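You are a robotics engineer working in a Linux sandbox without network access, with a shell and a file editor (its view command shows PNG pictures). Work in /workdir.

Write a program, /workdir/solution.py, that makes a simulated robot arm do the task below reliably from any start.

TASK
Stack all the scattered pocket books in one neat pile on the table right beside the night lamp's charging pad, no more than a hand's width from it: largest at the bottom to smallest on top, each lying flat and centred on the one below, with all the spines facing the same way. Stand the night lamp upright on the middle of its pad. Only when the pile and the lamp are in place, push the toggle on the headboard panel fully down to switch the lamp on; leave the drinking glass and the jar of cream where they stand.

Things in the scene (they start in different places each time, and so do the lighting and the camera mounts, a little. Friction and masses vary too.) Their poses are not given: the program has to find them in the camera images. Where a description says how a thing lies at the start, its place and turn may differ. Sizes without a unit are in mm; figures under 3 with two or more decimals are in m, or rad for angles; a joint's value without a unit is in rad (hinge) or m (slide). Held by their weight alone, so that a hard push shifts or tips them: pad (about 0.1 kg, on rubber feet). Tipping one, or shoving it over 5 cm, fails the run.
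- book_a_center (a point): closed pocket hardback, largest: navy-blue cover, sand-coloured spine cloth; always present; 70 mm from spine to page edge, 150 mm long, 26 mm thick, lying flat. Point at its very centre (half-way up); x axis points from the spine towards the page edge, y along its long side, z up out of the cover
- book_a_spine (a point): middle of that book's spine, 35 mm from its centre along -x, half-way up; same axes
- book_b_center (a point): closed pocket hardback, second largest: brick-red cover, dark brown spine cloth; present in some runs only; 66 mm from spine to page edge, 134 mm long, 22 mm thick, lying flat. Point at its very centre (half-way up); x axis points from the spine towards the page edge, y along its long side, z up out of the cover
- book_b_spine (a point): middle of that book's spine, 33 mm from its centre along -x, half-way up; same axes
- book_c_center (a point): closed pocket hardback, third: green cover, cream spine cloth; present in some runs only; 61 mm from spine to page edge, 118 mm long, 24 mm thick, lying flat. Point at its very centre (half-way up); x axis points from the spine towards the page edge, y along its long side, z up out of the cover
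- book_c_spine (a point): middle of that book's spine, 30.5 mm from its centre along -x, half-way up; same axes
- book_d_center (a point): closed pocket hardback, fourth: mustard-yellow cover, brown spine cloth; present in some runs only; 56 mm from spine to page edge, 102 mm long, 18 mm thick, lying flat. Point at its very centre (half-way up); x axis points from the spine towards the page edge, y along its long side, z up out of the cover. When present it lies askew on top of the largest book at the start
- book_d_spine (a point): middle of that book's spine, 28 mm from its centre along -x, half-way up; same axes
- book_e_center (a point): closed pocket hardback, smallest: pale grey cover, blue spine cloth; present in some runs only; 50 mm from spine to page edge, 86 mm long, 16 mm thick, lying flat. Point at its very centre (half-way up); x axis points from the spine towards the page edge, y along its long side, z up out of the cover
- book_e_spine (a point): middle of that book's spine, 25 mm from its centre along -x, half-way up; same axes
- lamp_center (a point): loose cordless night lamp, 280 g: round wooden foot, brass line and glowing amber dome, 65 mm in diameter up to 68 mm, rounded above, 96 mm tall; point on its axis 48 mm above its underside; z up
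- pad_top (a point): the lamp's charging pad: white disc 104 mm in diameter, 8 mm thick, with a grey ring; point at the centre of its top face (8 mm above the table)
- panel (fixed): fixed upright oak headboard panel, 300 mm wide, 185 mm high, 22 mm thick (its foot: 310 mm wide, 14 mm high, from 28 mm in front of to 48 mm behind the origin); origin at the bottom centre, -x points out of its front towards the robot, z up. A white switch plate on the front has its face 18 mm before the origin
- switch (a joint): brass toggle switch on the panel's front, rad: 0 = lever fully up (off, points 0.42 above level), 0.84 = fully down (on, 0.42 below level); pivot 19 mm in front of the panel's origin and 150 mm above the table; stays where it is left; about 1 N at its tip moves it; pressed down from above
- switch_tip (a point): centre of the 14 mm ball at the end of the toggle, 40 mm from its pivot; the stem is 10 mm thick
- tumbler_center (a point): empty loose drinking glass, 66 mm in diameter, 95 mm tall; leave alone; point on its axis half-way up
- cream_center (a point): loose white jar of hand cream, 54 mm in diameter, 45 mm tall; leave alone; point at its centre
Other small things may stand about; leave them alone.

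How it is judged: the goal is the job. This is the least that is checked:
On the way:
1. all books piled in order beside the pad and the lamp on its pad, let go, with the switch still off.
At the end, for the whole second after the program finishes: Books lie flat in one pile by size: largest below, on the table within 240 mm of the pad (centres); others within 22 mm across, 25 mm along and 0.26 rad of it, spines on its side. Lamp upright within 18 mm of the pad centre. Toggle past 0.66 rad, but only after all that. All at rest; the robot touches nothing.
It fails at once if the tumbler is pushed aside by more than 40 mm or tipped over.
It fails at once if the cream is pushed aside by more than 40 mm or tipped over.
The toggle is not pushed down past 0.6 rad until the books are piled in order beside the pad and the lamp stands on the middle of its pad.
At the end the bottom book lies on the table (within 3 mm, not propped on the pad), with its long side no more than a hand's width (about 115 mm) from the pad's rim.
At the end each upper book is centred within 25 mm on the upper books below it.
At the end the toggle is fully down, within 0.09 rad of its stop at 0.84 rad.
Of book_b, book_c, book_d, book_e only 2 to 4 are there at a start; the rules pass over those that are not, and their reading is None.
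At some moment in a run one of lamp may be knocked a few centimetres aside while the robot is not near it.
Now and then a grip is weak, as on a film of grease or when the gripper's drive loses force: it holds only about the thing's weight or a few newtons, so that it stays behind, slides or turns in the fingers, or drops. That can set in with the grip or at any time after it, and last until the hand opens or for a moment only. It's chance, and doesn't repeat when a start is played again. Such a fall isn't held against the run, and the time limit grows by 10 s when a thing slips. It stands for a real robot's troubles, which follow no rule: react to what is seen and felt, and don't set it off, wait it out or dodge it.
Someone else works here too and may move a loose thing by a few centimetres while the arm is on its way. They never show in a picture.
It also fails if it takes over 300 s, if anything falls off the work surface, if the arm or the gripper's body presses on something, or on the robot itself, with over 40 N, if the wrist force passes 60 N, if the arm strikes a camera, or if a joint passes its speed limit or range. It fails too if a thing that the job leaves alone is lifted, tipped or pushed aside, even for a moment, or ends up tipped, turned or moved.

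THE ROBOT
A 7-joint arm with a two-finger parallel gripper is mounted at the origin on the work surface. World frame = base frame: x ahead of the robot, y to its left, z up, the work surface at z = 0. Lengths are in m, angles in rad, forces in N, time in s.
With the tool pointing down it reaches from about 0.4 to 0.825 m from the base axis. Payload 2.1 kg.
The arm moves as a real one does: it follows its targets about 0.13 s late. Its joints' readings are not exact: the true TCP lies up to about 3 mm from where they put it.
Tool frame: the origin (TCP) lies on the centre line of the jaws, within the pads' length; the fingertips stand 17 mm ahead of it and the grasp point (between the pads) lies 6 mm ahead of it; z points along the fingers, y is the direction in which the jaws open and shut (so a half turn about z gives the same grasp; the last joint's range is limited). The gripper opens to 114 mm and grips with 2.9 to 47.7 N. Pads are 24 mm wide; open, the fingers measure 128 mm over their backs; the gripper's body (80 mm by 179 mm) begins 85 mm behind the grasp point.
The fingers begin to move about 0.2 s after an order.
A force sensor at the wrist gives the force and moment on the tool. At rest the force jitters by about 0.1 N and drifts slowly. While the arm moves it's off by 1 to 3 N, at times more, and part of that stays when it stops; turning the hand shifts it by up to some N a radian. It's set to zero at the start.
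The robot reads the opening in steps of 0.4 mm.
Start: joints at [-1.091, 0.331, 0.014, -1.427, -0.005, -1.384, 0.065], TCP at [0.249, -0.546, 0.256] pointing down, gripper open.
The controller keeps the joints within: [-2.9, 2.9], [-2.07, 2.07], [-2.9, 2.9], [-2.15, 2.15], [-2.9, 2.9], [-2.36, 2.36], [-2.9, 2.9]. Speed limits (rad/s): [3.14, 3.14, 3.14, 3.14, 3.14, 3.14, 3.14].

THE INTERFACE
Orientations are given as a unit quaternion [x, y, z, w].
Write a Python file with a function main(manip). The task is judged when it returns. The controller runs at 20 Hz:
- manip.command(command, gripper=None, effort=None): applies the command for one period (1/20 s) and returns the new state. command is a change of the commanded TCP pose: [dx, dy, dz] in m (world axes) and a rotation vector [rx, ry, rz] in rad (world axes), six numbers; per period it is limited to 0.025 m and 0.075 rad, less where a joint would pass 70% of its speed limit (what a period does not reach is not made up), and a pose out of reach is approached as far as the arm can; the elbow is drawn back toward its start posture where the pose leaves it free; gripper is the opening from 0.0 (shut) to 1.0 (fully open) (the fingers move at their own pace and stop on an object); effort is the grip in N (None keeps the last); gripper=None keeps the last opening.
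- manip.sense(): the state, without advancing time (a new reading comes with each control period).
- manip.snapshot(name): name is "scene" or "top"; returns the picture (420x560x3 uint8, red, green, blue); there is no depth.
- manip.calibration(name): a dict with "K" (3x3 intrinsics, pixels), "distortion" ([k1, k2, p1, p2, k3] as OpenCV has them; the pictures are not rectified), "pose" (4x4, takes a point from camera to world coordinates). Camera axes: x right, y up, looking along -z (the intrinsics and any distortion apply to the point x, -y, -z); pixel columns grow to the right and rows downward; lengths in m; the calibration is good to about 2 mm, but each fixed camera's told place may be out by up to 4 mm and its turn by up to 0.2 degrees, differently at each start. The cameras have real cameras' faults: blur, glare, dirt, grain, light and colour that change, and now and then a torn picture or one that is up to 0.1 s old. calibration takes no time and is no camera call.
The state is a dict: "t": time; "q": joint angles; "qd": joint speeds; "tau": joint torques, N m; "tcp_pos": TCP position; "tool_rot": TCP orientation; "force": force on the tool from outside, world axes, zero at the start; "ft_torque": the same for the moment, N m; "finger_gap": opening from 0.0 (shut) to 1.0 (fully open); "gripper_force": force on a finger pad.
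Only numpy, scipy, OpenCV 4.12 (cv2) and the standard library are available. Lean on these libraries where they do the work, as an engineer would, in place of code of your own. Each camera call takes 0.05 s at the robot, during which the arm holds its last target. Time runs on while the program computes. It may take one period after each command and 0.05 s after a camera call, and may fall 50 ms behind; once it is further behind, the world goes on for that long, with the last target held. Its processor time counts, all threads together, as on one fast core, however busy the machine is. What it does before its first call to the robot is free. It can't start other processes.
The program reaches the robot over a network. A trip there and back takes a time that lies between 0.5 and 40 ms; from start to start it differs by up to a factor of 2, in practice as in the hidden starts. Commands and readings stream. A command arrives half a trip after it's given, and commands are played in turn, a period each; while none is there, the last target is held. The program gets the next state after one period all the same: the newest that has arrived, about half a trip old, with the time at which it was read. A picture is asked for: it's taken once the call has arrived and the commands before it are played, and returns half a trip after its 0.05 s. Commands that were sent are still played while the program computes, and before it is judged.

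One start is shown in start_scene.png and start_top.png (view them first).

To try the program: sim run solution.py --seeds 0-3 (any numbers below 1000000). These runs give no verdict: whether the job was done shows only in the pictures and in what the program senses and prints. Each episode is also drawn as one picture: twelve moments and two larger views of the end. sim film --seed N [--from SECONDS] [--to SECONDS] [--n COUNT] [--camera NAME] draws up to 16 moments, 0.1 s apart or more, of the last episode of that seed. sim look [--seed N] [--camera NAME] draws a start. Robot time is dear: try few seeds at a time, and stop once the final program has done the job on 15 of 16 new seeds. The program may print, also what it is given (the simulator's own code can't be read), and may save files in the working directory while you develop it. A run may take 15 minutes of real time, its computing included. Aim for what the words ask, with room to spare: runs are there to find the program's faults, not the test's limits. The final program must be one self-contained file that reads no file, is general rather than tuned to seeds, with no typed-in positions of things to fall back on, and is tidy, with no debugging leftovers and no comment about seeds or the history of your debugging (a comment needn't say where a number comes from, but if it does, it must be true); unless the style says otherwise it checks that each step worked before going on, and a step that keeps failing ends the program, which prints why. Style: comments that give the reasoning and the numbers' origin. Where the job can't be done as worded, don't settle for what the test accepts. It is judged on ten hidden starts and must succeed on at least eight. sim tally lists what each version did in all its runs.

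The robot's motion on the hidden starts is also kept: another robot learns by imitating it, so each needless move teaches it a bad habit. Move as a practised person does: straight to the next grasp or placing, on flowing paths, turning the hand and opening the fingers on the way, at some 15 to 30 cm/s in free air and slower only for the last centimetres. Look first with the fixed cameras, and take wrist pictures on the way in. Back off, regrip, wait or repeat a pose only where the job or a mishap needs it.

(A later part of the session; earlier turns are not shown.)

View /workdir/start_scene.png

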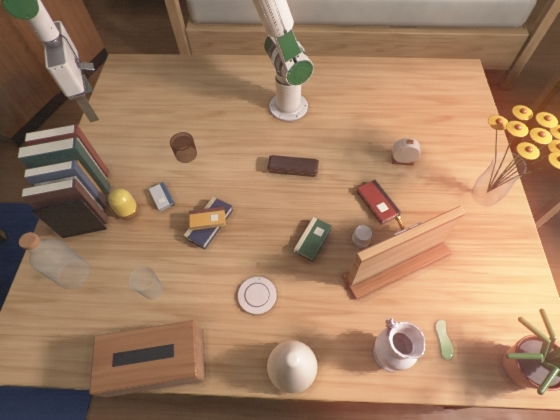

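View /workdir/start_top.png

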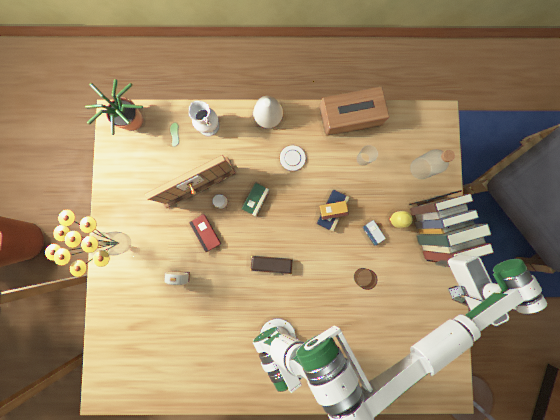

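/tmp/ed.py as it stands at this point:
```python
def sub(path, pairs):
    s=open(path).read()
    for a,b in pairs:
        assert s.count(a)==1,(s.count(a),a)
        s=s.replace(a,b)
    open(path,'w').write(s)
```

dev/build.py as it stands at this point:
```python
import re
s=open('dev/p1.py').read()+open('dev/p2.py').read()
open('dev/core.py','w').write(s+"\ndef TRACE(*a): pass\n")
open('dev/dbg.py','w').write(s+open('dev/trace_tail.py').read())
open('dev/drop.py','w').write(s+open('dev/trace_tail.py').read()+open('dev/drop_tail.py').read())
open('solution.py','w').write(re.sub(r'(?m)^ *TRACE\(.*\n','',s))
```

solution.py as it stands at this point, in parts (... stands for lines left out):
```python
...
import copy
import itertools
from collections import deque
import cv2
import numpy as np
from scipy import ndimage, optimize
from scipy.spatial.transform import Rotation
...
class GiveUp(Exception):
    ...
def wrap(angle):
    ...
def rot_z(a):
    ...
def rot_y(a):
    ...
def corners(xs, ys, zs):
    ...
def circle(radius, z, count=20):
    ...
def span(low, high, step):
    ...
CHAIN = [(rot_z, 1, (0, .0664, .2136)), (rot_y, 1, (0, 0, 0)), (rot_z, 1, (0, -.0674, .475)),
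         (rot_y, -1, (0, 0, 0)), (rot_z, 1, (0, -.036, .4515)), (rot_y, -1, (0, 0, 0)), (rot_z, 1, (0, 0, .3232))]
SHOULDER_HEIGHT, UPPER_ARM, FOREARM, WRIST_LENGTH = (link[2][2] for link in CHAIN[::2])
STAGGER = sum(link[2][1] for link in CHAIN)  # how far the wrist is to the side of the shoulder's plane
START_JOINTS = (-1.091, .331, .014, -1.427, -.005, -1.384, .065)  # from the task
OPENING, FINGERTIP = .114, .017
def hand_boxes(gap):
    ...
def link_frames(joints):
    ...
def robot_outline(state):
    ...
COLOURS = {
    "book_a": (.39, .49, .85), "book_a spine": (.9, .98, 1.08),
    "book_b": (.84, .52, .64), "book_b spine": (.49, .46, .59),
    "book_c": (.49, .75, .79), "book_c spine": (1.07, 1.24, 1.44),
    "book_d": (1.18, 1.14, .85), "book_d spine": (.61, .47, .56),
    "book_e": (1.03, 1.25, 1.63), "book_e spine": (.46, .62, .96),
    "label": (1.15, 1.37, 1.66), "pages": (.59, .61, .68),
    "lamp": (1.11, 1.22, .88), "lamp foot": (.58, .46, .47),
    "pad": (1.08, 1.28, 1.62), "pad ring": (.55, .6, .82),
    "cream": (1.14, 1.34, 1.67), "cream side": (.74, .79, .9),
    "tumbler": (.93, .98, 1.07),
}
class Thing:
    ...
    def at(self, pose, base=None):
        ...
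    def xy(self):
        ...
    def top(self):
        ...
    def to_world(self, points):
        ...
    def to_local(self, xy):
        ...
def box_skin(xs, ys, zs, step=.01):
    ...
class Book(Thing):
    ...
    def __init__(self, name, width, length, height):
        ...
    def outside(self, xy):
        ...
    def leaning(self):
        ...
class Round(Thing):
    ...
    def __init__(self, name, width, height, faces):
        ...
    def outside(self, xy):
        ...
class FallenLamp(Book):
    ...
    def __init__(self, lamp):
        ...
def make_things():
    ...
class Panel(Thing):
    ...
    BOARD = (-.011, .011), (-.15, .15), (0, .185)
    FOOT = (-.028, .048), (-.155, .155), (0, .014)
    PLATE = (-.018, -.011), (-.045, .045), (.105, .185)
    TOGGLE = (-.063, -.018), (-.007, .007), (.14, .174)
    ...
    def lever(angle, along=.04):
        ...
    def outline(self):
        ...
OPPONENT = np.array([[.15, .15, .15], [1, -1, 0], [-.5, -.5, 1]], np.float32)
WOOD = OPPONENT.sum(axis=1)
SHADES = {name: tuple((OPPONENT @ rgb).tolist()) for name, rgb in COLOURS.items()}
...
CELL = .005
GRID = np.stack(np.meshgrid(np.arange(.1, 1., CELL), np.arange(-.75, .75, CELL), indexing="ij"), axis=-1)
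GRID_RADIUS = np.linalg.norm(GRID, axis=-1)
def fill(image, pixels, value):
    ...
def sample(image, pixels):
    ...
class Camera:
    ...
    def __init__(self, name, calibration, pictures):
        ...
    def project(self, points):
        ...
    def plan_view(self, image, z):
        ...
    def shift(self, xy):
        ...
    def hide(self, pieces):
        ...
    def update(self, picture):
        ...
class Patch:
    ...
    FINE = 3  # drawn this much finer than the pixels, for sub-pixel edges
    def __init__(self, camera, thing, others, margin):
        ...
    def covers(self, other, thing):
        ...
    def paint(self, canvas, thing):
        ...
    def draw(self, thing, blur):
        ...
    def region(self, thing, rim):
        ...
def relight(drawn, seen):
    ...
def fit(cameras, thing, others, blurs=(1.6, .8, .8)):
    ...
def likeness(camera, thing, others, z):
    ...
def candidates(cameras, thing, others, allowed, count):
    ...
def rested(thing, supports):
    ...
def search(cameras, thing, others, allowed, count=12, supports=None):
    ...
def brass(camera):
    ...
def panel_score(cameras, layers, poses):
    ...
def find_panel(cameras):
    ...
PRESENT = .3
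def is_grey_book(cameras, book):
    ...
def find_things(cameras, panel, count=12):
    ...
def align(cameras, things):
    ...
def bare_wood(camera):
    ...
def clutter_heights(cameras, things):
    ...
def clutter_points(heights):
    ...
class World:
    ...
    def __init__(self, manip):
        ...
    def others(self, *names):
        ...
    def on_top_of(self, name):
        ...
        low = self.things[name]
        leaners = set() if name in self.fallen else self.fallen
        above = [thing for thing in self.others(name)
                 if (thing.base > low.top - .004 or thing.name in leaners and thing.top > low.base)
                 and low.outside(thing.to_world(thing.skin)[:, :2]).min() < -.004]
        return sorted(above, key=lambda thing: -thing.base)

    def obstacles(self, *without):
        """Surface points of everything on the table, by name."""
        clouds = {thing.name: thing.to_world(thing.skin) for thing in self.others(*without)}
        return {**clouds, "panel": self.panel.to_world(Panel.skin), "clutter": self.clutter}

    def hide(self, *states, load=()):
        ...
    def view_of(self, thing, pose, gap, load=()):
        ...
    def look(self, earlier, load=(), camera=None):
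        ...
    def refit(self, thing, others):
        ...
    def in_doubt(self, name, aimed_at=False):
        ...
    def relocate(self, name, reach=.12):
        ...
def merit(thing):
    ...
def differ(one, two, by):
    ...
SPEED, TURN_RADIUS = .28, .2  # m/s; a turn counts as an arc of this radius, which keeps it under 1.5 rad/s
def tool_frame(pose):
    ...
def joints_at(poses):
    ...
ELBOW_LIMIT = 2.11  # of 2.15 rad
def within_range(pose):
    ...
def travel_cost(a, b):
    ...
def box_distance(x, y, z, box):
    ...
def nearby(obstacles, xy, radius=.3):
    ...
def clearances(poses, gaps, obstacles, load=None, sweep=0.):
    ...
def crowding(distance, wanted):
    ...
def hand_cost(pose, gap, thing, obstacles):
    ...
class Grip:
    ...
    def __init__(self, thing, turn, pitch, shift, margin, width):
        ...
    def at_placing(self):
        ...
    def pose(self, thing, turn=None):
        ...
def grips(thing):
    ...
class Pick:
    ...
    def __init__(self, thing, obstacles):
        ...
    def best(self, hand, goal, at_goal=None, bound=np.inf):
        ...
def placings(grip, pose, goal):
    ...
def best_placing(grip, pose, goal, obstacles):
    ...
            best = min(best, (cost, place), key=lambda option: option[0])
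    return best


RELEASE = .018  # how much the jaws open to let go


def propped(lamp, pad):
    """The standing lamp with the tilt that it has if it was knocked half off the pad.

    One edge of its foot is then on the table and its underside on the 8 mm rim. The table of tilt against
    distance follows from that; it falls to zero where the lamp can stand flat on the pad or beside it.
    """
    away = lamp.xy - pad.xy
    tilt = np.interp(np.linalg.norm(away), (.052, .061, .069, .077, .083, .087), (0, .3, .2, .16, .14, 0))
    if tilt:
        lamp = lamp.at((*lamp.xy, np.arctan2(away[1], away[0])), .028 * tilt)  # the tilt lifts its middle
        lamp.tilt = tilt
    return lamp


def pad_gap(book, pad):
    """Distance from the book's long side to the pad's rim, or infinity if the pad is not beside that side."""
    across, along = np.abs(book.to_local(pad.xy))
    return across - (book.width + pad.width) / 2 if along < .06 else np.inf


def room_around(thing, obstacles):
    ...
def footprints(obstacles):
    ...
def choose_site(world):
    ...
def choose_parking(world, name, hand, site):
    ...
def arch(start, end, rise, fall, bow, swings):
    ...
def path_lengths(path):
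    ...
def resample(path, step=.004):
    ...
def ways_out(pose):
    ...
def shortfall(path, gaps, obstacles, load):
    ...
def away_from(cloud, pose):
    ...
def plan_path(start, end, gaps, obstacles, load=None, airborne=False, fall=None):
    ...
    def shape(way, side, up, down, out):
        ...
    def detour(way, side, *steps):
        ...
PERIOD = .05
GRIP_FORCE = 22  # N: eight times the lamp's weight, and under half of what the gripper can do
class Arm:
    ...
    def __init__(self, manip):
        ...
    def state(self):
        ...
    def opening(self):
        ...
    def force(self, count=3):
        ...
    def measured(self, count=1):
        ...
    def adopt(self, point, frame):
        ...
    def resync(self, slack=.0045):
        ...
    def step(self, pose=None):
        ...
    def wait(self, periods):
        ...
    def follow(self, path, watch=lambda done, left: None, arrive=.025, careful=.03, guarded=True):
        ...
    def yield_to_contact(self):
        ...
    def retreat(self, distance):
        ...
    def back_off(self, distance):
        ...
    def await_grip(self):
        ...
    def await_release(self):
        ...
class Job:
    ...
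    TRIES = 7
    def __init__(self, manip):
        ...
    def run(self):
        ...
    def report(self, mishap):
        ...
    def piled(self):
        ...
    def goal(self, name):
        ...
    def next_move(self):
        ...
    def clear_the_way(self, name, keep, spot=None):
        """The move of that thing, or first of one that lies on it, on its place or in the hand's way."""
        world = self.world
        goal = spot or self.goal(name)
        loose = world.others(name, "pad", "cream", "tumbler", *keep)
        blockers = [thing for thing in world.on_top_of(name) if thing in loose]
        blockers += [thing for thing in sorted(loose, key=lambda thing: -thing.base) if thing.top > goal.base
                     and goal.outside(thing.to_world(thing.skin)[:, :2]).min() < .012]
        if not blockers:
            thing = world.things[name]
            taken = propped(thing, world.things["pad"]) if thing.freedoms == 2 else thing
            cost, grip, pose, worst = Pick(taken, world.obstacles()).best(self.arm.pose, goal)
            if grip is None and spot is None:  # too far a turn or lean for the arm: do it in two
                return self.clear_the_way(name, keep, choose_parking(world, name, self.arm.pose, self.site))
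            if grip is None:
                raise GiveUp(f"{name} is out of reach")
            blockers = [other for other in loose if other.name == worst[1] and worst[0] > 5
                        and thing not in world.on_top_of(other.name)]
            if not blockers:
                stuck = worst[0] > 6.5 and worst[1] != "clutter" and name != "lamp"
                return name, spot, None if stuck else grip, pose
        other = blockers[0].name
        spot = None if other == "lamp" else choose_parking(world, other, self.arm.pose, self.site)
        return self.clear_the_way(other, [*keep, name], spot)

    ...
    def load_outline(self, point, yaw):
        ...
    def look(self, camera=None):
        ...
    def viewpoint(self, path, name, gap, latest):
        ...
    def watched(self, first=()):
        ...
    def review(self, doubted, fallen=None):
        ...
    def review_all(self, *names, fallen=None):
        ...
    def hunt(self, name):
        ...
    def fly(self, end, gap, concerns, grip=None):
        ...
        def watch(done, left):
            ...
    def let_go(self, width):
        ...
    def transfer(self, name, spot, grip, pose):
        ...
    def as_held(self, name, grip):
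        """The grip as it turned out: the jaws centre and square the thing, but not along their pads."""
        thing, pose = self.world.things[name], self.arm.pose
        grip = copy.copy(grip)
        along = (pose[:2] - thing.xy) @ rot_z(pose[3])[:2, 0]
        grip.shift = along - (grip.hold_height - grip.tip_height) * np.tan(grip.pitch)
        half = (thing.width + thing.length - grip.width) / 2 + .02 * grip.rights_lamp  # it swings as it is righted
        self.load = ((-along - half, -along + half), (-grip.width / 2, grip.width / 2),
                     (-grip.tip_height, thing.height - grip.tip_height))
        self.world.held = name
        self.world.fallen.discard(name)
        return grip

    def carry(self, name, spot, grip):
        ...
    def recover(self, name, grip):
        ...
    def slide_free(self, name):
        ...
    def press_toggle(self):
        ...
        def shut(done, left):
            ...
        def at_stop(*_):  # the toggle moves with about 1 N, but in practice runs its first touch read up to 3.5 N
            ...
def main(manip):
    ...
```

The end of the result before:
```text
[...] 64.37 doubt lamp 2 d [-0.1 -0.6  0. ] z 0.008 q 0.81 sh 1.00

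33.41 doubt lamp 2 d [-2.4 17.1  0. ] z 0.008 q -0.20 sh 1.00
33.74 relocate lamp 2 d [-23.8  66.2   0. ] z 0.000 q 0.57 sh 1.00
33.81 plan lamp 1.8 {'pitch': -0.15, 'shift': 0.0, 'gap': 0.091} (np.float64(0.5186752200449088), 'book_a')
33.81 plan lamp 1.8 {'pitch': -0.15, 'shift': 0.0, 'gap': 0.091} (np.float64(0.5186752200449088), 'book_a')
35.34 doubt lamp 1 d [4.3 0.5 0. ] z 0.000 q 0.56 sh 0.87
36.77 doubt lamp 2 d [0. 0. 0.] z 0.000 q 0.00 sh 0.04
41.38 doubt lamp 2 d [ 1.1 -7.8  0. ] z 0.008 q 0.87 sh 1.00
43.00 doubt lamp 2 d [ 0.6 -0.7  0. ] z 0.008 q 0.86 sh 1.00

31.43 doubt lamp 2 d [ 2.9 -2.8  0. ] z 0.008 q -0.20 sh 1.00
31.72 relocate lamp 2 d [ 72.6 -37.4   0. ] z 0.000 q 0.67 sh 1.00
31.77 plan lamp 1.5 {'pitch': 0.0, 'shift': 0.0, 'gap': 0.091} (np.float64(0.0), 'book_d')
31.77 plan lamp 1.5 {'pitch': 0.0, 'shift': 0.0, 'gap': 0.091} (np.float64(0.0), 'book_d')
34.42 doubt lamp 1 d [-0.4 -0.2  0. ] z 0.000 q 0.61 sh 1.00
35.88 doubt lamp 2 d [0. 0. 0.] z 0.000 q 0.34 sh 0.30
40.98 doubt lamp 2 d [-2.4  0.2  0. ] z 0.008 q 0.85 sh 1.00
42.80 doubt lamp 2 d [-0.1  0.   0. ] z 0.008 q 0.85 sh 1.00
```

```bash
cd /workdir; export OMP_NUM_THREADS=1; cat > /tmp/e1.py <<'EOF'
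import sys;sys.path.insert(0,'/tmp')
from ed import sub
sub('dev/p2.py',[('''    if tilt:
        lamp = lamp.at((*lamp.xy, np.arctan2(away[1], away[0])), .028 * tilt)  # the tilt lifts its middle
''','''    if tilt:
        # The tilt lifts its middle. Uncorrected, practice runs set it down some 6 mm short at a tilt of 0.17.
        middle = lamp.xy - .035 * tilt * away / np.linalg.norm(away)
        lamp = lamp.at((*middle, np.arctan2(away[1], away[0])), .028 * tilt)
'''),
('''            taken = propped(thing, world.things["pad"]) if thing.freedoms == 2 else thing
            cost, grip, pose, worst = Pick(taken, world.obstacles()).best(self.arm.pose, goal)
''','''            cost, grip, pose, worst = Pick(world.as_it_stands(name), world.obstacles()).best(self.arm.pose, goal)
'''),
('''        thing, pose = self.world.things[name], self.arm.pose
''','''        thing, pose = self.world.as_it_stands(name), self.arm.pose
'''),
('''    def obstacles(self, *without):''','''@@    def obstacles(self, *without):'''),
])
s=open('dev/p2.py').read();a=s.index('def propped(');b=s.index('def pad_gap(')
s=s[:a]+s[b:]
s=s.replace('@@','''    def as_it_stands(self, name):
        """The thing as believed, but a lamp that was knocked half off its pad with the tilt that this gives it.

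        One edge of its foot is then on the table and its underside on the 8 mm rim. The table of tilt against
        distance follows from that; it falls to zero where the lamp can stand flat on the pad or beside it.
        """
        thing = self.things[name]
        away = thing.xy - self.things["pad"].xy
        tilt = np.interp(np.linalg.norm(away), (.052, .061, .069, .077, .083, .087), (0, .3, .2, .16, .14, 0))
        if tilt and isinstance(thing, Round):
            # Without this shift, practice runs set it down some 6 mm short at a tilt of 0.17.
            middle = thing.xy - .035 * tilt * away / np.linalg.norm(away)
            thing = thing.at((*middle, np.arctan2(away[1], away[0])), .028 * tilt)  # the tilt lifts its middle
            thing.tilt = tilt
        return thing

''')
open('dev/p2.py','w').write(s)
EOF
python3 /tmp/e1.py; python3 dev/build.py; awk 'length>120' solution.py; sed -n '/^def clutter_points/,/^class Job/p' solution.py | head -c 29000
```

```text
def clutter_points(heights):
    """Points on the tops and the outer walls of the height map."""
    heights = ndimage.maximum_filter(heights, 2)[::2, ::2]
    cells, floor = GRID[::2, ::2] - CELL / 2, ndimage.minimum_filter(heights, 3)
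    points = [np.c_[cells[heights > 0], heights[heights > 0]]]
    for z in np.arange(.005, heights.max(), .015):
        wall = cells[(floor < z) & (z < heights)]
        points.append(np.c_[wall, np.full(len(wall), z)])
    return np.vstack(points)


class World:
    """What is believed to be where, kept up to date from the cameras."""

    def __init__(self, manip):
        self.manip, self.held = manip, None
        self.fallen = set()  # things that have dropped, and so may lean on a neighbour
        pictures = {name: [manip.snapshot(name) for _ in range(3)] for name in ("scene", "top")}
        self.cameras = [Camera(name, manip.calibration(name), shots) for name, shots in pictures.items()]
        self.panel = find_panel(self.cameras)
        if self.panel is None or self.panel.quality < .43:  # it scored 0.49 or more in practice pictures
            raise GiveUp("cannot find the headboard panel")
        self.hide(manip.sense())
        for count in (12, 60):  # the long search is for when the short one misses something that is always there
            self.things = find_things(self.cameras, self.panel, count)
            if not (missing := [name for name in ("book_a", "lamp", "pad") if name not in self.things]):
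                break
        else:
            raise GiveUp("cannot find " + ", ".join(missing))
        align(self.cameras, list(self.things.values()))
        for name, thing in self.things.items():
            self.things[name] = fit(self.cameras, thing, self.others(name), (1., .8))
        heights = clutter_heights(self.cameras, list(self.things.values()))
        self.clutter, self.uncluttered = clutter_points(heights), heights == 0
        self.books = sorted(name for name in self.things if name.startswith("book"))  # largest first
        self.shapes = make_things()  # each as it is when flat or upright
        self.fresh = self.cameras  # those with a new picture
        self.unchecked = set()  # things put down and not seen since
        self.false_alarms = dict.fromkeys(self.things, 0)  # how often each was doubted, and was there after all

    def others(self, *names):
        return [thing for name, thing in self.things.items() if name not in names and name != self.held]

    def on_top_of(self, name):
        """Whatever lies on that thing, the highest first."""
        low = self.things[name]
        leaners = set() if name in self.fallen else self.fallen
        above = [thing for thing in self.others(name)
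                 if (thing.base > low.top - .004 or thing.name in leaners and thing.top > low.base)
                 and low.outside(thing.to_world(thing.skin)[:, :2]).min() < -.004]
        return sorted(above, key=lambda thing: -thing.base)

    def as_it_stands(self, name):
        """The thing as believed, but a lamp that was knocked half off its pad with the tilt that this gives it.

        One edge of its foot is then on the table and its underside on the 8 mm rim. The table of tilt against
        distance follows from that; it falls to zero where the lamp can stand flat on the pad or beside it.
        """
        thing = self.things[name]
        away = thing.xy - self.things["pad"].xy
        tilt = np.interp(np.linalg.norm(away), (.052, .061, .069, .077, .083, .087), (0, .3, .2, .16, .14, 0))
        if tilt and isinstance(thing, Round):
            # Without this shift, practice runs set it down some 6 mm short at a tilt of 0.17.
            middle = thing.xy - .035 * tilt * away / np.linalg.norm(away)
            thing = thing.at((*middle, np.arctan2(away[1], away[0])), .028 * tilt)  # the tilt lifts its middle
            thing.tilt = tilt
        return thing

    def obstacles(self, *without):
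        """Surface points of everything on the table, by name."""
        clouds = {thing.name: thing.to_world(thing.skin) for thing in self.others(*without)}
        return {**clouds, "panel": self.panel.to_world(Panel.skin), "clutter": self.clutter}

    def hide(self, *states, load=()):
        pieces = self.panel.outline() + [piece for state in states for piece in robot_outline(state)] + list(load)
        for camera in self.cameras:
            camera.hide(pieces)

    def view_of(self, thing, pose, gap, load=()):
        """The share of a thing that the better camera would see with the hand at that pose, and that camera."""
        pieces = self.panel.outline() + robot_outline({"q": joints_at(pose), "finger_gap": gap / OPENING}) + list(load)
        shares = []
        for camera in self.cameras:
            canvas = np.zeros_like(camera.hidden)
            fill(canvas, camera.project(thing.to_world(thing.hull)), 1)
            whole = cv2.countNonZero(canvas)
            for piece in pieces:
                fill(canvas, camera.project(piece), 0)
            trust = cv2.mean(camera.trust, canvas)[0]
            shares.append(cv2.countNonZero(canvas) / max(whole, 1) * (.7 + .3 * trust))
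        return max(shares), self.cameras[np.argmax(shares)]

    def look(self, earlier, load=(), camera=None):
        """New pictures, from both cameras unless one is named.

        A picture may be 0.1 s old, so the arm is masked both where it was earlier and where it is.
        """
        self.fresh = [camera] if camera else self.cameras
        pictures = [self.manip.snapshot(camera.name) for camera in self.fresh]
        self.hide(earlier, self.manip.sense(), load=load)
        for camera, picture in zip(self.fresh, pictures):
            camera.update(picture)

    def refit(self, thing, others):
        """Fit from the believed pose. In a partial view a shadow can pass for an edge, so there the
        belief stands unless the fit explains the pictures clearly better, and without sliding out of view."""
        new = fit(self.fresh, thing, others, (1.3, .8))
        if new.share < .75 and differ(thing, new, .003):
            same = fit(self.fresh, thing, others, ())
            if same.quality > max(.75 * new.quality, PRESENT) or new.share < .3:
                return same
        return new

    def in_doubt(self, name, aimed_at=False):
        """Quick test of the latest pictures: is the thing no longer about where it is believed to be?

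        Small differences just update the belief, unless the hand is already aimed at the thing.
        """
        old = self.things[name]
        new = self.refit(old, self.others(name))
        if new.share < .3:
            return False
        noise = np.interp(new.share, (.45, .75), (.01, .006))  # about twice a fit's error, which grows as less is seen
        vague = name == "tumbler" or name in self.fallen  # glass, or a thing at an odd angle, never fits well
        alarms = self.false_alarms[name] * (len(self.fresh) == 1)  # one camera may see it badly; believe that less
        if (new.quality < (.1 if vague else .25) - .15 * alarms
                or differ(old, new, (noise if aimed_at and not vague else .013) + .003 * alarms)):
            return True
        if name == "lamp" and len(self.fresh) == 2 and (new.quality < .55 or isinstance(old, FallenLamp)):
            found = self.relocate(name)  # is it standing or lying?
            if found and type(found) is not type(old):
                return True
        self.unchecked.discard(name)
        if new.share > .7 and new.quality > .5 and (len(self.fresh) == 2 or differ(old, new, noise)):
            self.things[name] = new
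        return False

    def relocate(self, name, reach=.12):
        """Search for a thing around where it was. Returns the best fit, or None if nothing fits."""
        old, others = self.things[name], self.others(name)
        riders = self.on_top_of(name) if reach < .2 else []
        supports = [thing for thing in others if thing not in riders and name != "pad"]
        near = (np.linalg.norm(GRID - old.xy, axis=-1) < reach) & self.uncluttered  # a dark case can pass for a book
        stay = self.refit(rested(old, supports), others)
        shapes = [self.shapes[name].at(old.pose, old.base)]
        if name == "lamp":
            shapes.append(FallenLamp(shapes[0]).at(old.pose))
        found = [search(self.fresh, shape, others, near, 4 if reach < .2 else 12, supports) for shape in shapes]
        found = max(filter(None, found), key=merit, default=None)
        # Where little is seen a fit means little, so a new place has to be clearly better.
        if not (found and found.share > .25 and merit(found) > merit(stay) + (.03 if found.share > .75 else .15)):
            found = stay
        if abs(rested(found, supports).base - found.base) > .002:
            found = fit(self.fresh, rested(found, supports), others)
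        if name in self.books and name in self.fallen and found.share > .6 and .1 < found.quality < .55:
            guesses = [fit(self.fresh, shape.at(found.pose + (0, 0, flip), found.base), others, (1.6,))
                       for shape in shapes[0].leaning() for flip in (0, np.pi)]
            aslant = fit(self.fresh, max(guesses, key=lambda thing: thing.quality), others)
            found = aslant if aslant.quality > found.quality + .1 else found
        return found if found.quality > PRESENT and found.share > .25 else None


def merit(thing):
    """A fit's quality, less a handicap for a lying lamp: to one camera a standing one looks much the same."""
    return thing.quality - .12 * isinstance(thing, FallenLamp)


def differ(one, two, by):
    """Whether two poses of a thing differ by more than a distance, at its middle or through a turn."""
    return (np.linalg.norm(one.xy - two.xy) > by or abs(one.top - two.top) > .004
            or one.freedoms == 3 and .055 * abs(wrap(one.pose[2] - two.pose[2])) > by)


# ---------------------------------------------------------------------------- planning
# A hand pose is (x, y, z, yaw, pitch): the point between the fingertips, the heading of the tool's
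# x axis (not wrapped, so that it stands for the last joint's angle) and the lean about the jaws' axis.
# Costs are roughly in seconds.

SPEED, TURN_RADIUS = .28, .2  # m/s; a turn counts as an arc of this radius, which keeps it under 1.5 rad/s


def tool_frame(pose):
    return rot_z(pose[3]) @ np.diag([1., -1, -1]) @ rot_y(pose[4])


def joints_at(poses):
    """The joint angles at hand poses, with the elbow straight up, where the controller roughly keeps it."""
    x, y, z, yaw, pitch = np.transpose(poses)
    length = WRIST_LENGTH + FINGERTIP
    x, y = x - length * np.sin(pitch) * np.cos(yaw), y - length * np.sin(pitch) * np.sin(yaw)
    out, up = np.hypot(x, y), z + length * np.cos(pitch) - SHOULDER_HEIGHT
    elbow = np.arccos(np.clip((out ** 2 + up ** 2 - UPPER_ARM ** 2 - FOREARM ** 2) / (2 * UPPER_ARM * FOREARM), -1, 1))
    shoulder = np.arctan2(out, up) - np.arctan2(FOREARM * np.sin(elbow), UPPER_ARM + FOREARM * np.cos(elbow))
    base = np.arctan2(y, x) - STAGGER / out
    # The wrist's three joints are the Euler angles of the tool in the forearm's frame.
    sin, cos, turn = np.sin(shoulder + elbow), np.cos(shoulder + elbow), yaw - base
    ahead, aside, down = np.sin(pitch) * np.cos(turn), np.sin(pitch) * np.sin(turn), np.cos(pitch)
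    last = np.arctan2(-np.sin(turn) * sin, down * np.cos(turn) * sin + np.sin(pitch) * cos)
    return np.transpose([base, shoulder, 0 * x, -elbow, np.arctan2(aside, ahead * cos + down * sin),
                         -np.arccos(np.clip(ahead * sin - down * cos, -1, 1)), wrap(last + turn) - turn])


ELBOW_LIMIT = 2.11  # of 2.15 rad


def within_range(pose):
    """The pose with the whole turns of its yaw that suit the last joint, or None if the arm cannot take it."""
    *_, elbow, roll, bend, last = joints_at(pose)
    # The last joint goes to 2.9 rad; the rest is kept for the elbow's sway. A straight elbow or wrist is singular.
    if abs(wrap(last)) > 2.66 or not .6 < -elbow < ELBOW_LIMIT or not .35 < -bend < 2.25 or abs(roll) > 1.4:
        return None
    return np.add(pose, (0, 0, 0, last - wrap(last), 0))


def travel_cost(a, b):
    return np.linalg.norm([*(a[:3] - b[:3]), *(TURN_RADIUS * (a[3:] - b[3:]))]) / SPEED


def box_distance(x, y, z, box):
    """Signed distance of points from a box."""
    dx, dy, dz = (np.maximum(low - v, v - high) for v, (low, high) in zip((x, y, z), box))
    return (np.sqrt(np.maximum(dx, 0) ** 2 + np.maximum(dy, 0) ** 2 + np.maximum(dz, 0) ** 2)
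            + np.minimum(np.maximum(np.maximum(dx, dy), dz), 0))


def nearby(obstacles, xy, radius=.3):
    """The obstacles' points within a radius, to save time later."""
    return {name: cloud[np.linalg.norm(cloud[:, :2] - xy, axis=1) < radius] for name, cloud in obstacles.items()}


def clearances(poses, gaps, obstacles, load=None, sweep=0.):
    """Distance of the fingers, the body and the load from each obstacle: an array (3, poses, obstacles).

    load is a box in the level frame of the hand; sweep lengthens the hand backwards by its way in.
    """
    poses = np.asarray(poses, np.float32)
    margin = .15 + .3 * np.abs(poses[:, 4]).max()
    low, high = poses[:, :3].min(axis=0) - (margin, margin, .06), poses[:, :3].max(axis=0) + (margin, margin, 1)
    clouds = [np.vstack([cloud[((cloud > low) & (cloud < high)).all(axis=1)], (9, 9, 9)])  # none may be empty
              for cloud in obstacles.values()]
    starts = np.cumsum([0] + [len(cloud) for cloud in clouds[:-1]])
    points = np.vstack(clouds).astype(np.float32).T.copy()
    finger, _, *body = (hand_boxes(0) - [[0], [0], [FINGERTIP]] - [[0, 0], [0, 0], [sweep, 0]]).tolist()
    result = np.ones((3, len(poses), len(clouds)))
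    for i, (pose, gap) in enumerate(zip(poses, np.broadcast_to(gaps, len(poses)).tolist())):
        offsets = points - pose[:3, None]
        x, y, z = tool_frame(pose).T.astype(np.float32) @ offsets
        result[0, i] = np.minimum.reduceat(box_distance(x, np.abs(y) - gap / 2, z, finger), starts)
        result[1, i] = np.minimum.reduceat(np.min([box_distance(x, y, z, box) for box in body], axis=0), starts)
        if load is not None:
            x, y, z = rot_z(pose[3]).T.astype(np.float32) @ offsets
            result[2, i] = np.minimum.reduceat(box_distance(x, y, z, load), starts)
    return result


def crowding(distance, wanted):
    """Cost of passing this close: none at the wanted distance, as much as an extra move at touching."""
    return 8 * np.maximum(1 - np.asarray(distance) / wanted, 0) ** 3


def hand_cost(pose, gap, thing, obstacles):
    """Cost of having the hand round the thing at this pose, and the obstacle that adds most to it."""
    clouds = {name: cloud[cloud[:, 2] > thing.base + .003] for name, cloud in obstacles.items() if len(cloud)}
    clouds[thing.name] = thing.to_world(thing.skin)
    fingers, body, _ = clearances([pose], gap, clouds, sweep=.06)[:, 0]
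    costs = {}
    for name, to_fingers, to_body in zip(clouds, fingers, body):
        if name == thing.name:
            costs[name] = crowding(to_body, .012)
        elif name == "clutter":  # its outline is generous, so it never quite rules a grip out
            depth = -min(to_fingers, to_body, 0)
            costs[name] = min(crowding(to_fingers, .02) + crowding(to_body, .025), 9 + 100 * depth)
        else:  # brushing a book does no harm; brushing the glass or the jar does
            wanted = .015 if name.startswith("book") else .028
            costs[name] = crowding(to_fingers, wanted) + crowding(to_body, .03)
    return sum(costs.values()), max(costs, key=costs.get)


class Grip:
    """A way to hold a thing: the hand's turn relative to it, lean, offset along the pads, and opening."""

    def __init__(self, thing, turn, pitch, shift, margin, width):
        self.turn, self.pitch, self.shift, self.width, self.gap = turn, pitch, shift, width, width + 2 * margin
        # The fingers' lowest corner stays 4 mm over what a book lies on, as the arm may be 3 mm out.
        # The lamp is held on its straight part, deep enough that it can slide a little.
        self.tip_height = (.025 if thing.freedoms == 2 else .004) + .012 * abs(np.sin(pitch))
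        self.hold_height = (self.tip_height + min(thing.height, .068)) / 2
        self.rights_lamp = isinstance(thing, FallenLamp) and pitch != 0
        self.keeps_lamp_down = isinstance(thing, FallenLamp) and pitch == 0
        if isinstance(thing, FallenLamp):
            self.tip_height, self.hold_height = thing.height / 2 - .022 * np.cos(pitch), thing.height / 2
        # Best is an upright hand, wide open, across the thing's middle, where its weight cannot twist it.
        self.cost = (1.5 * abs(pitch) + 40 * abs(shift) + 100 * max(abs(shift) - thing.length / 4, 0)
                     + 150 * (.013 - margin) + (width != thing.width))
        # Jaws that close along a tilt jam on it. Across it they hold squarely, and the hand can take the tilt out.
        self.cost += 25 * thing.tilt * abs(np.sin(turn))
        self.levelling = thing.tilt * np.cos(turn)

    def at_placing(self):
        """The same hold when the thing is put down: a fallen lamp is stood up by a quarter turn about the jaws."""
        grip = copy.copy(self)
        grip.pitch += self.levelling
        if self.rights_lamp:
            grip.pitch, grip.shift = self.pitch - np.sign(self.pitch) * np.pi / 2, 0.
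            grip.hold_height = .048 - np.sign(self.pitch) * self.shift
            grip.tip_height, grip.rights_lamp = grip.hold_height - .022 * np.cos(grip.pitch), False
        return grip

    def pose(self, thing, turn=None):
        """The hand's pose on the thing, or None if the arm cannot take it."""
        yaw = thing.pose[2] + (self.turn if turn is None else turn)
        ahead = self.shift + (self.hold_height - self.tip_height) * np.tan(self.pitch)
        return within_range([*(thing.xy + ahead * rot_z(yaw)[:2, 0]), thing.base + self.tip_height, yaw, self.pitch])


def grips(thing):
    """All the ways to hold a thing, the best first."""
    pitches, margins = (0, .15, -.15, .3, -.3, .45, -.45, .6, -.6), (.013, .008)
    if thing.freedoms == 2:
        options = itertools.product(np.arange(16) * np.pi / 8, pitches, [0], margins[:1], [thing.width])
    elif isinstance(thing, FallenLamp):  # to right it the hand leans over the dome, and ends up leaning the other way
        options = [(-side * np.pi / 2, side * pitch, 0, .013, thing.width)
                   for side in (1, -1) for pitch in (0, .6, .785, .97)]
    else:
        shifts = [s for s in .015 * np.arange(-4, 5) if abs(s) < thing.length / 2 - .012]
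        options = list(itertools.product((np.pi / 2, -np.pi / 2), pitches, shifts, margins, [thing.width]))
        if thing.length + .026 < OPENING:
            options += itertools.product((0, np.pi), pitches, [0], margins, [thing.length])
    return sorted((Grip(thing, *option) for option in options), key=lambda grip: grip.cost)


class Pick:
    """The ways to take one thing from where it lies; each is costed only when it might be the best."""

    def __init__(self, thing, obstacles):
        self.thing, self.costs = thing, {}
        self.obstacles = {name: cloud for name, cloud in obstacles.items() if name != thing.name}
        self.around = nearby(self.obstacles, thing.xy, .22)
        self.grips = [(grip, pose) for grip in grips(thing) if (pose := grip.pose(thing)) is not None]

    def best(self, hand, goal, at_goal=None, bound=np.inf):
        """(cost, grip, pose, cost and name of the worst obstacle) to bring the thing to goal.

        grip is None if no way costs less than bound.
        """
        best, at_goal = (bound, None, None, None), at_goal or nearby(self.obstacles, goal.xy, .22)
        least = np.linalg.norm(goal.xy - self.thing.xy) / SPEED - .1
        for grip, pose in self.grips:
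            if grip.cost + least > best[0]:
                break
            places = placings(grip, pose, goal)
            cost = grip.cost + (0 if hand is None else .5 * travel_cost(hand, pose))
            if not places or cost + travel_cost(pose, places[0]) > best[0]:
                continue
            if grip not in self.costs:
                self.costs[grip] = hand_cost(pose, grip.gap, self.thing, self.around)
            cost += self.costs[grip][0]
            if cost + travel_cost(pose, places[0]) < best[0]:
                cost += best_placing(grip, pose, goal, at_goal)[0]
                best = min(best, (cost, grip, pose, self.costs[grip]), key=lambda option: option[0])
        return best


def placings(grip, pose, goal):
    """Hand poses that put the held thing at goal, the nearest first. A round thing may be turned at will."""
    if grip.keeps_lamp_down and goal.freedoms == 2 or grip.rights_lamp and goal.freedoms == 3:
        return []
    turns = [None] if goal.freedoms == 3 else pose[3] - goal.pose[2] + np.arange(-4, 5) * np.pi / 8
    poses = [grip.at_placing().pose(goal, turn) for turn in turns]
    return sorted((p for p in poses if p is not None), key=lambda p: travel_cost(pose, p))


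def best_placing(grip, pose, goal, obstacles):
    """(Cost, hand pose) of the best of those placings; the pose is None if there is none."""
    best = (np.inf, None)
    for place in placings(grip, pose, goal):
        if travel_cost(pose, place) < best[0]:
            cost = travel_cost(pose, place) + hand_cost(place, grip.width + RELEASE, goal, obstacles)[0]
            best = min(best, (cost, place), key=lambda option: option[0])
    return best


RELEASE = .018  # how much the jaws open to let go


def pad_gap(book, pad):
    """Distance from the book's long side to the pad's rim, or infinity if the pad is not beside that side."""
    across, along = np.abs(book.to_local(pad.xy))
    return across - (book.width + pad.width) / 2 if along < .06 else np.inf


def room_around(thing, obstacles):
    """Distance from the thing's footprint to each obstacle's."""
    return {name: thing.outside(cloud[:, :2]).min(initial=1) for name, cloud in obstacles.items()}


def footprints(obstacles):
    """The obstacles thinned to one point for each 5 mm of table."""
    return {name: cloud[np.unique(np.round(cloud[:, :2] / CELL) @ (1000, 1), return_index=True)[1]]
            for name, cloud in obstacles.items()}


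def choose_site(world):
    """Where the largest book should lie: beside the pad, clear of things, and quick to bring every book to."""
    book, pad = world.things["book_a"], world.things["pad"]
    leaving = ["book_a"] + [thing.name for thing in world.on_top_of("book_a")]
    obstacles = world.obstacles(*leaving)
    ground = footprints(nearby(world.obstacles("pad", *leaving), pad.xy))
    sites = []
    # A gap of 55 mm is half the most allowed: it leaves room for a finger, a knocked lamp or a nudged pad.
    for bearing, gap, slide in itertools.product(np.arange(24) * np.pi / 12, (.055, .035, .07), (0, .025, -.025)):
        xy = pad.xy + rot_z(bearing)[:2, :2] @ ((book.width + pad.width) / 2 + gap, slide)
        if .46 < np.linalg.norm(xy) < .79:
            site = world.shapes["book_a"].at((*xy, bearing))
            room = room_around(site, ground)
            cost = sum(min(crowding(d, .045), 7) if name.startswith(("book", "lamp")) else crowding(d, .05)
                       for name, d in room.items())  # books and the lamp could be moved away first
            sites.append((cost + 30 * abs(gap - .055) + 30 * abs(slide), site))
    finalists = {}  # the best at each bearing
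    for cost, site in sorted(sites, key=lambda option: option[0] + sum(
            np.linalg.norm(option[1].xy - world.things[name].xy) for name in world.books) / SPEED):
        finalists.setdefault(site.pose[2], (cost, site))
    options = [(cost, site.at(site.pose + (0, 0, flip)))
               for cost, site in list(finalists.values())[:6] for flip in (0, np.pi)]
    if .015 < pad_gap(book, pad) < .09 and book.base == 0 and not book.leans:
        options.insert(0, (0, book))  # it may as well stay
    picks = {name: Pick(world.things[name], world.obstacles(*(leaving if name == "book_a" else
                                                              [n for n in world.books if n < name])))
             for name in world.books}
    best = (np.inf, None)
    for cost, site in options:
        base, around = 0., nearby(obstacles, site.xy, .22)
        for name, pick in picks.items():
            goal = world.shapes[name].at(site.pose, base)
            if not (site is book and name == "book_a") and cost < best[0]:
                cost += 2 + pick.best(None, goal, around, min(20, best[0] - cost))[0]  # 2 s to grip and to let go
            base = goal.top
        best = min(best, (cost, site), key=lambda option: option[0])
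    if best[1] is None:
        raise GiveUp("there is no place within reach beside the pad")
    return best[1]


def choose_parking(world, name, hand, site):
    """A free spot for a book that is in the way (or a fallen lamp), between where it is and the pile."""
    thing = world.things[name]
    book = (world.shapes[name] if thing.leans else thing).at(thing.pose)
    obstacles = {**world.obstacles(name), "site": site.to_world(site.skin)}
    free = np.ones(GRID.shape[:2], np.uint8)
    for cloud in obstacles.values():
        cells = np.round((cloud[:, :2] - GRID[0, 0]) / CELL).astype(int)
        free[tuple(cells[((cells >= 0) & (cells < free.shape)).all(axis=1)].T)] = 0
    room = cv2.distanceTransform(free, cv2.DIST_L2, 5) * CELL
    spots = GRID[::3, ::3][(GRID_RADIUS[::3, ::3] > .45) & (GRID_RADIUS[::3, ::3] < .76)]
    spots = spots[(np.abs(world.panel.to_local(spots) - (.3, 0)) > (.33, .3)).any(axis=1)]  # not behind the panel
    options = []
    for yaw in book.pose[2] + np.arange(-5, 7) * np.pi / 6:
        spine = spots[:, None] + np.outer((-.5, 0, .5), rot_z(yaw)[:2, 1]) * (book.length - book.width)
        clear = sample(room, ((spine - GRID[0, 0]) / CELL)[..., ::-1]).min(axis=1) - book.width / 2
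        away = np.hypot(np.linalg.norm(spots - book.xy, axis=1), TURN_RADIUS * wrap(yaw - book.pose[2]))
        back = np.hypot(np.linalg.norm(spots - site.xy, axis=1), TURN_RADIUS * wrap(yaw - site.pose[2]))
        cost = 2 * (away + back) / SPEED + crowding(clear, .06)  # room for the fingers round its neighbours too
        options += [(cost[i], book.at((*spots[i], yaw), 0.)) for i in np.argsort(cost)[:3]]
    options.sort(key=lambda option: option[0])
    # From the spot it must be possible to go on to its own place in one plain move.
    pad = world.things["pad"]
    final = world.shapes[name].at(*((pad.pose, pad.top) if name == "lamp" else (site.pose, 0.)))
    plain = [grip for grip in grips(book) if grip.rights_lamp or grip.cost < .01]
    options = [(cost, spot) for cost, spot in options
               if any(placings(grip, pose, final) for grip in plain if (pose := grip.pose(spot)) is not None)]
    pick, best = Pick(thing, obstacles), (np.inf, None)
    for cost, spot in options[:12]:
        cost += pick.best(hand, spot, bound=best[0] - cost + 1e-6)[0]
        best = min(best, (cost, spot), key=lambda option: option[0])
    if best[1] is None:
        raise GiveUp(f"{name} is out of reach, or there is no free place to put it aside")
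    return best[1]


def arch(start, end, rise, fall, bow, swings):
    """A path that leaves along the vector rise, arrives against fall, and sweeps over in between.

    It is bowed to its left, and its two shoulders are displaced by the vectors swings.
    """
    leave, arrive = start + (*(.4 * rise), 0, 0), end + (*(.4 * fall), 0, 0)
    out, back = start + (*(rise + swings[0]), 0, 0), end + (*(fall + swings[1]), 0, 0)
    middle = (out + back) / 2
    t = np.linspace(0, 1, 40, endpoint=False)[:, None]
    sweep = np.vstack([(1 - t) ** 2 * leave + 2 * t * (1 - t) * out + t ** 2 * middle,
                       (1 - t) ** 2 * middle + 2 * t * (1 - t) * back + t ** 2 * arrive])
    bulge = np.sin(np.pi * np.vstack([t ** 2 / 2, 1 - (1 - t) ** 2 / 2]))
    sweep[:, :2] += bow * bulge * rot_z(np.arctan2(*(end - start)[1::-1]))[:2, 1]
    for _ in range(25):  # a straight line may pass nearer to the base than the elbow allows
        if joints_at(sweep[10:-10])[:, 3].min() > -ELBOW_LIMIT:
            break
        sweep[:, :2] += .01 * bulge * middle[:2] / np.linalg.norm(middle[:2])
    return resample(np.vstack([start, sweep, arrive, end]))


def path_lengths(path):
    steps = np.diff(path, axis=0) * (1, 1, 1, TURN_RADIUS, TURN_RADIUS)
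    return np.r_[0, np.cumsum(np.linalg.norm(steps, axis=1))]


def resample(path, step=.004):
    lengths = path_lengths(path)
    return np.array([np.interp(span(0, lengths[-1] + 1e-6, step), lengths, column) for column in path.T]).T


def ways_out(pose):
    """Directions in which to leave a pose: back along the fingers or, if that differs, straight up."""
    return [-tool_frame(pose)[:, 2]] +
```

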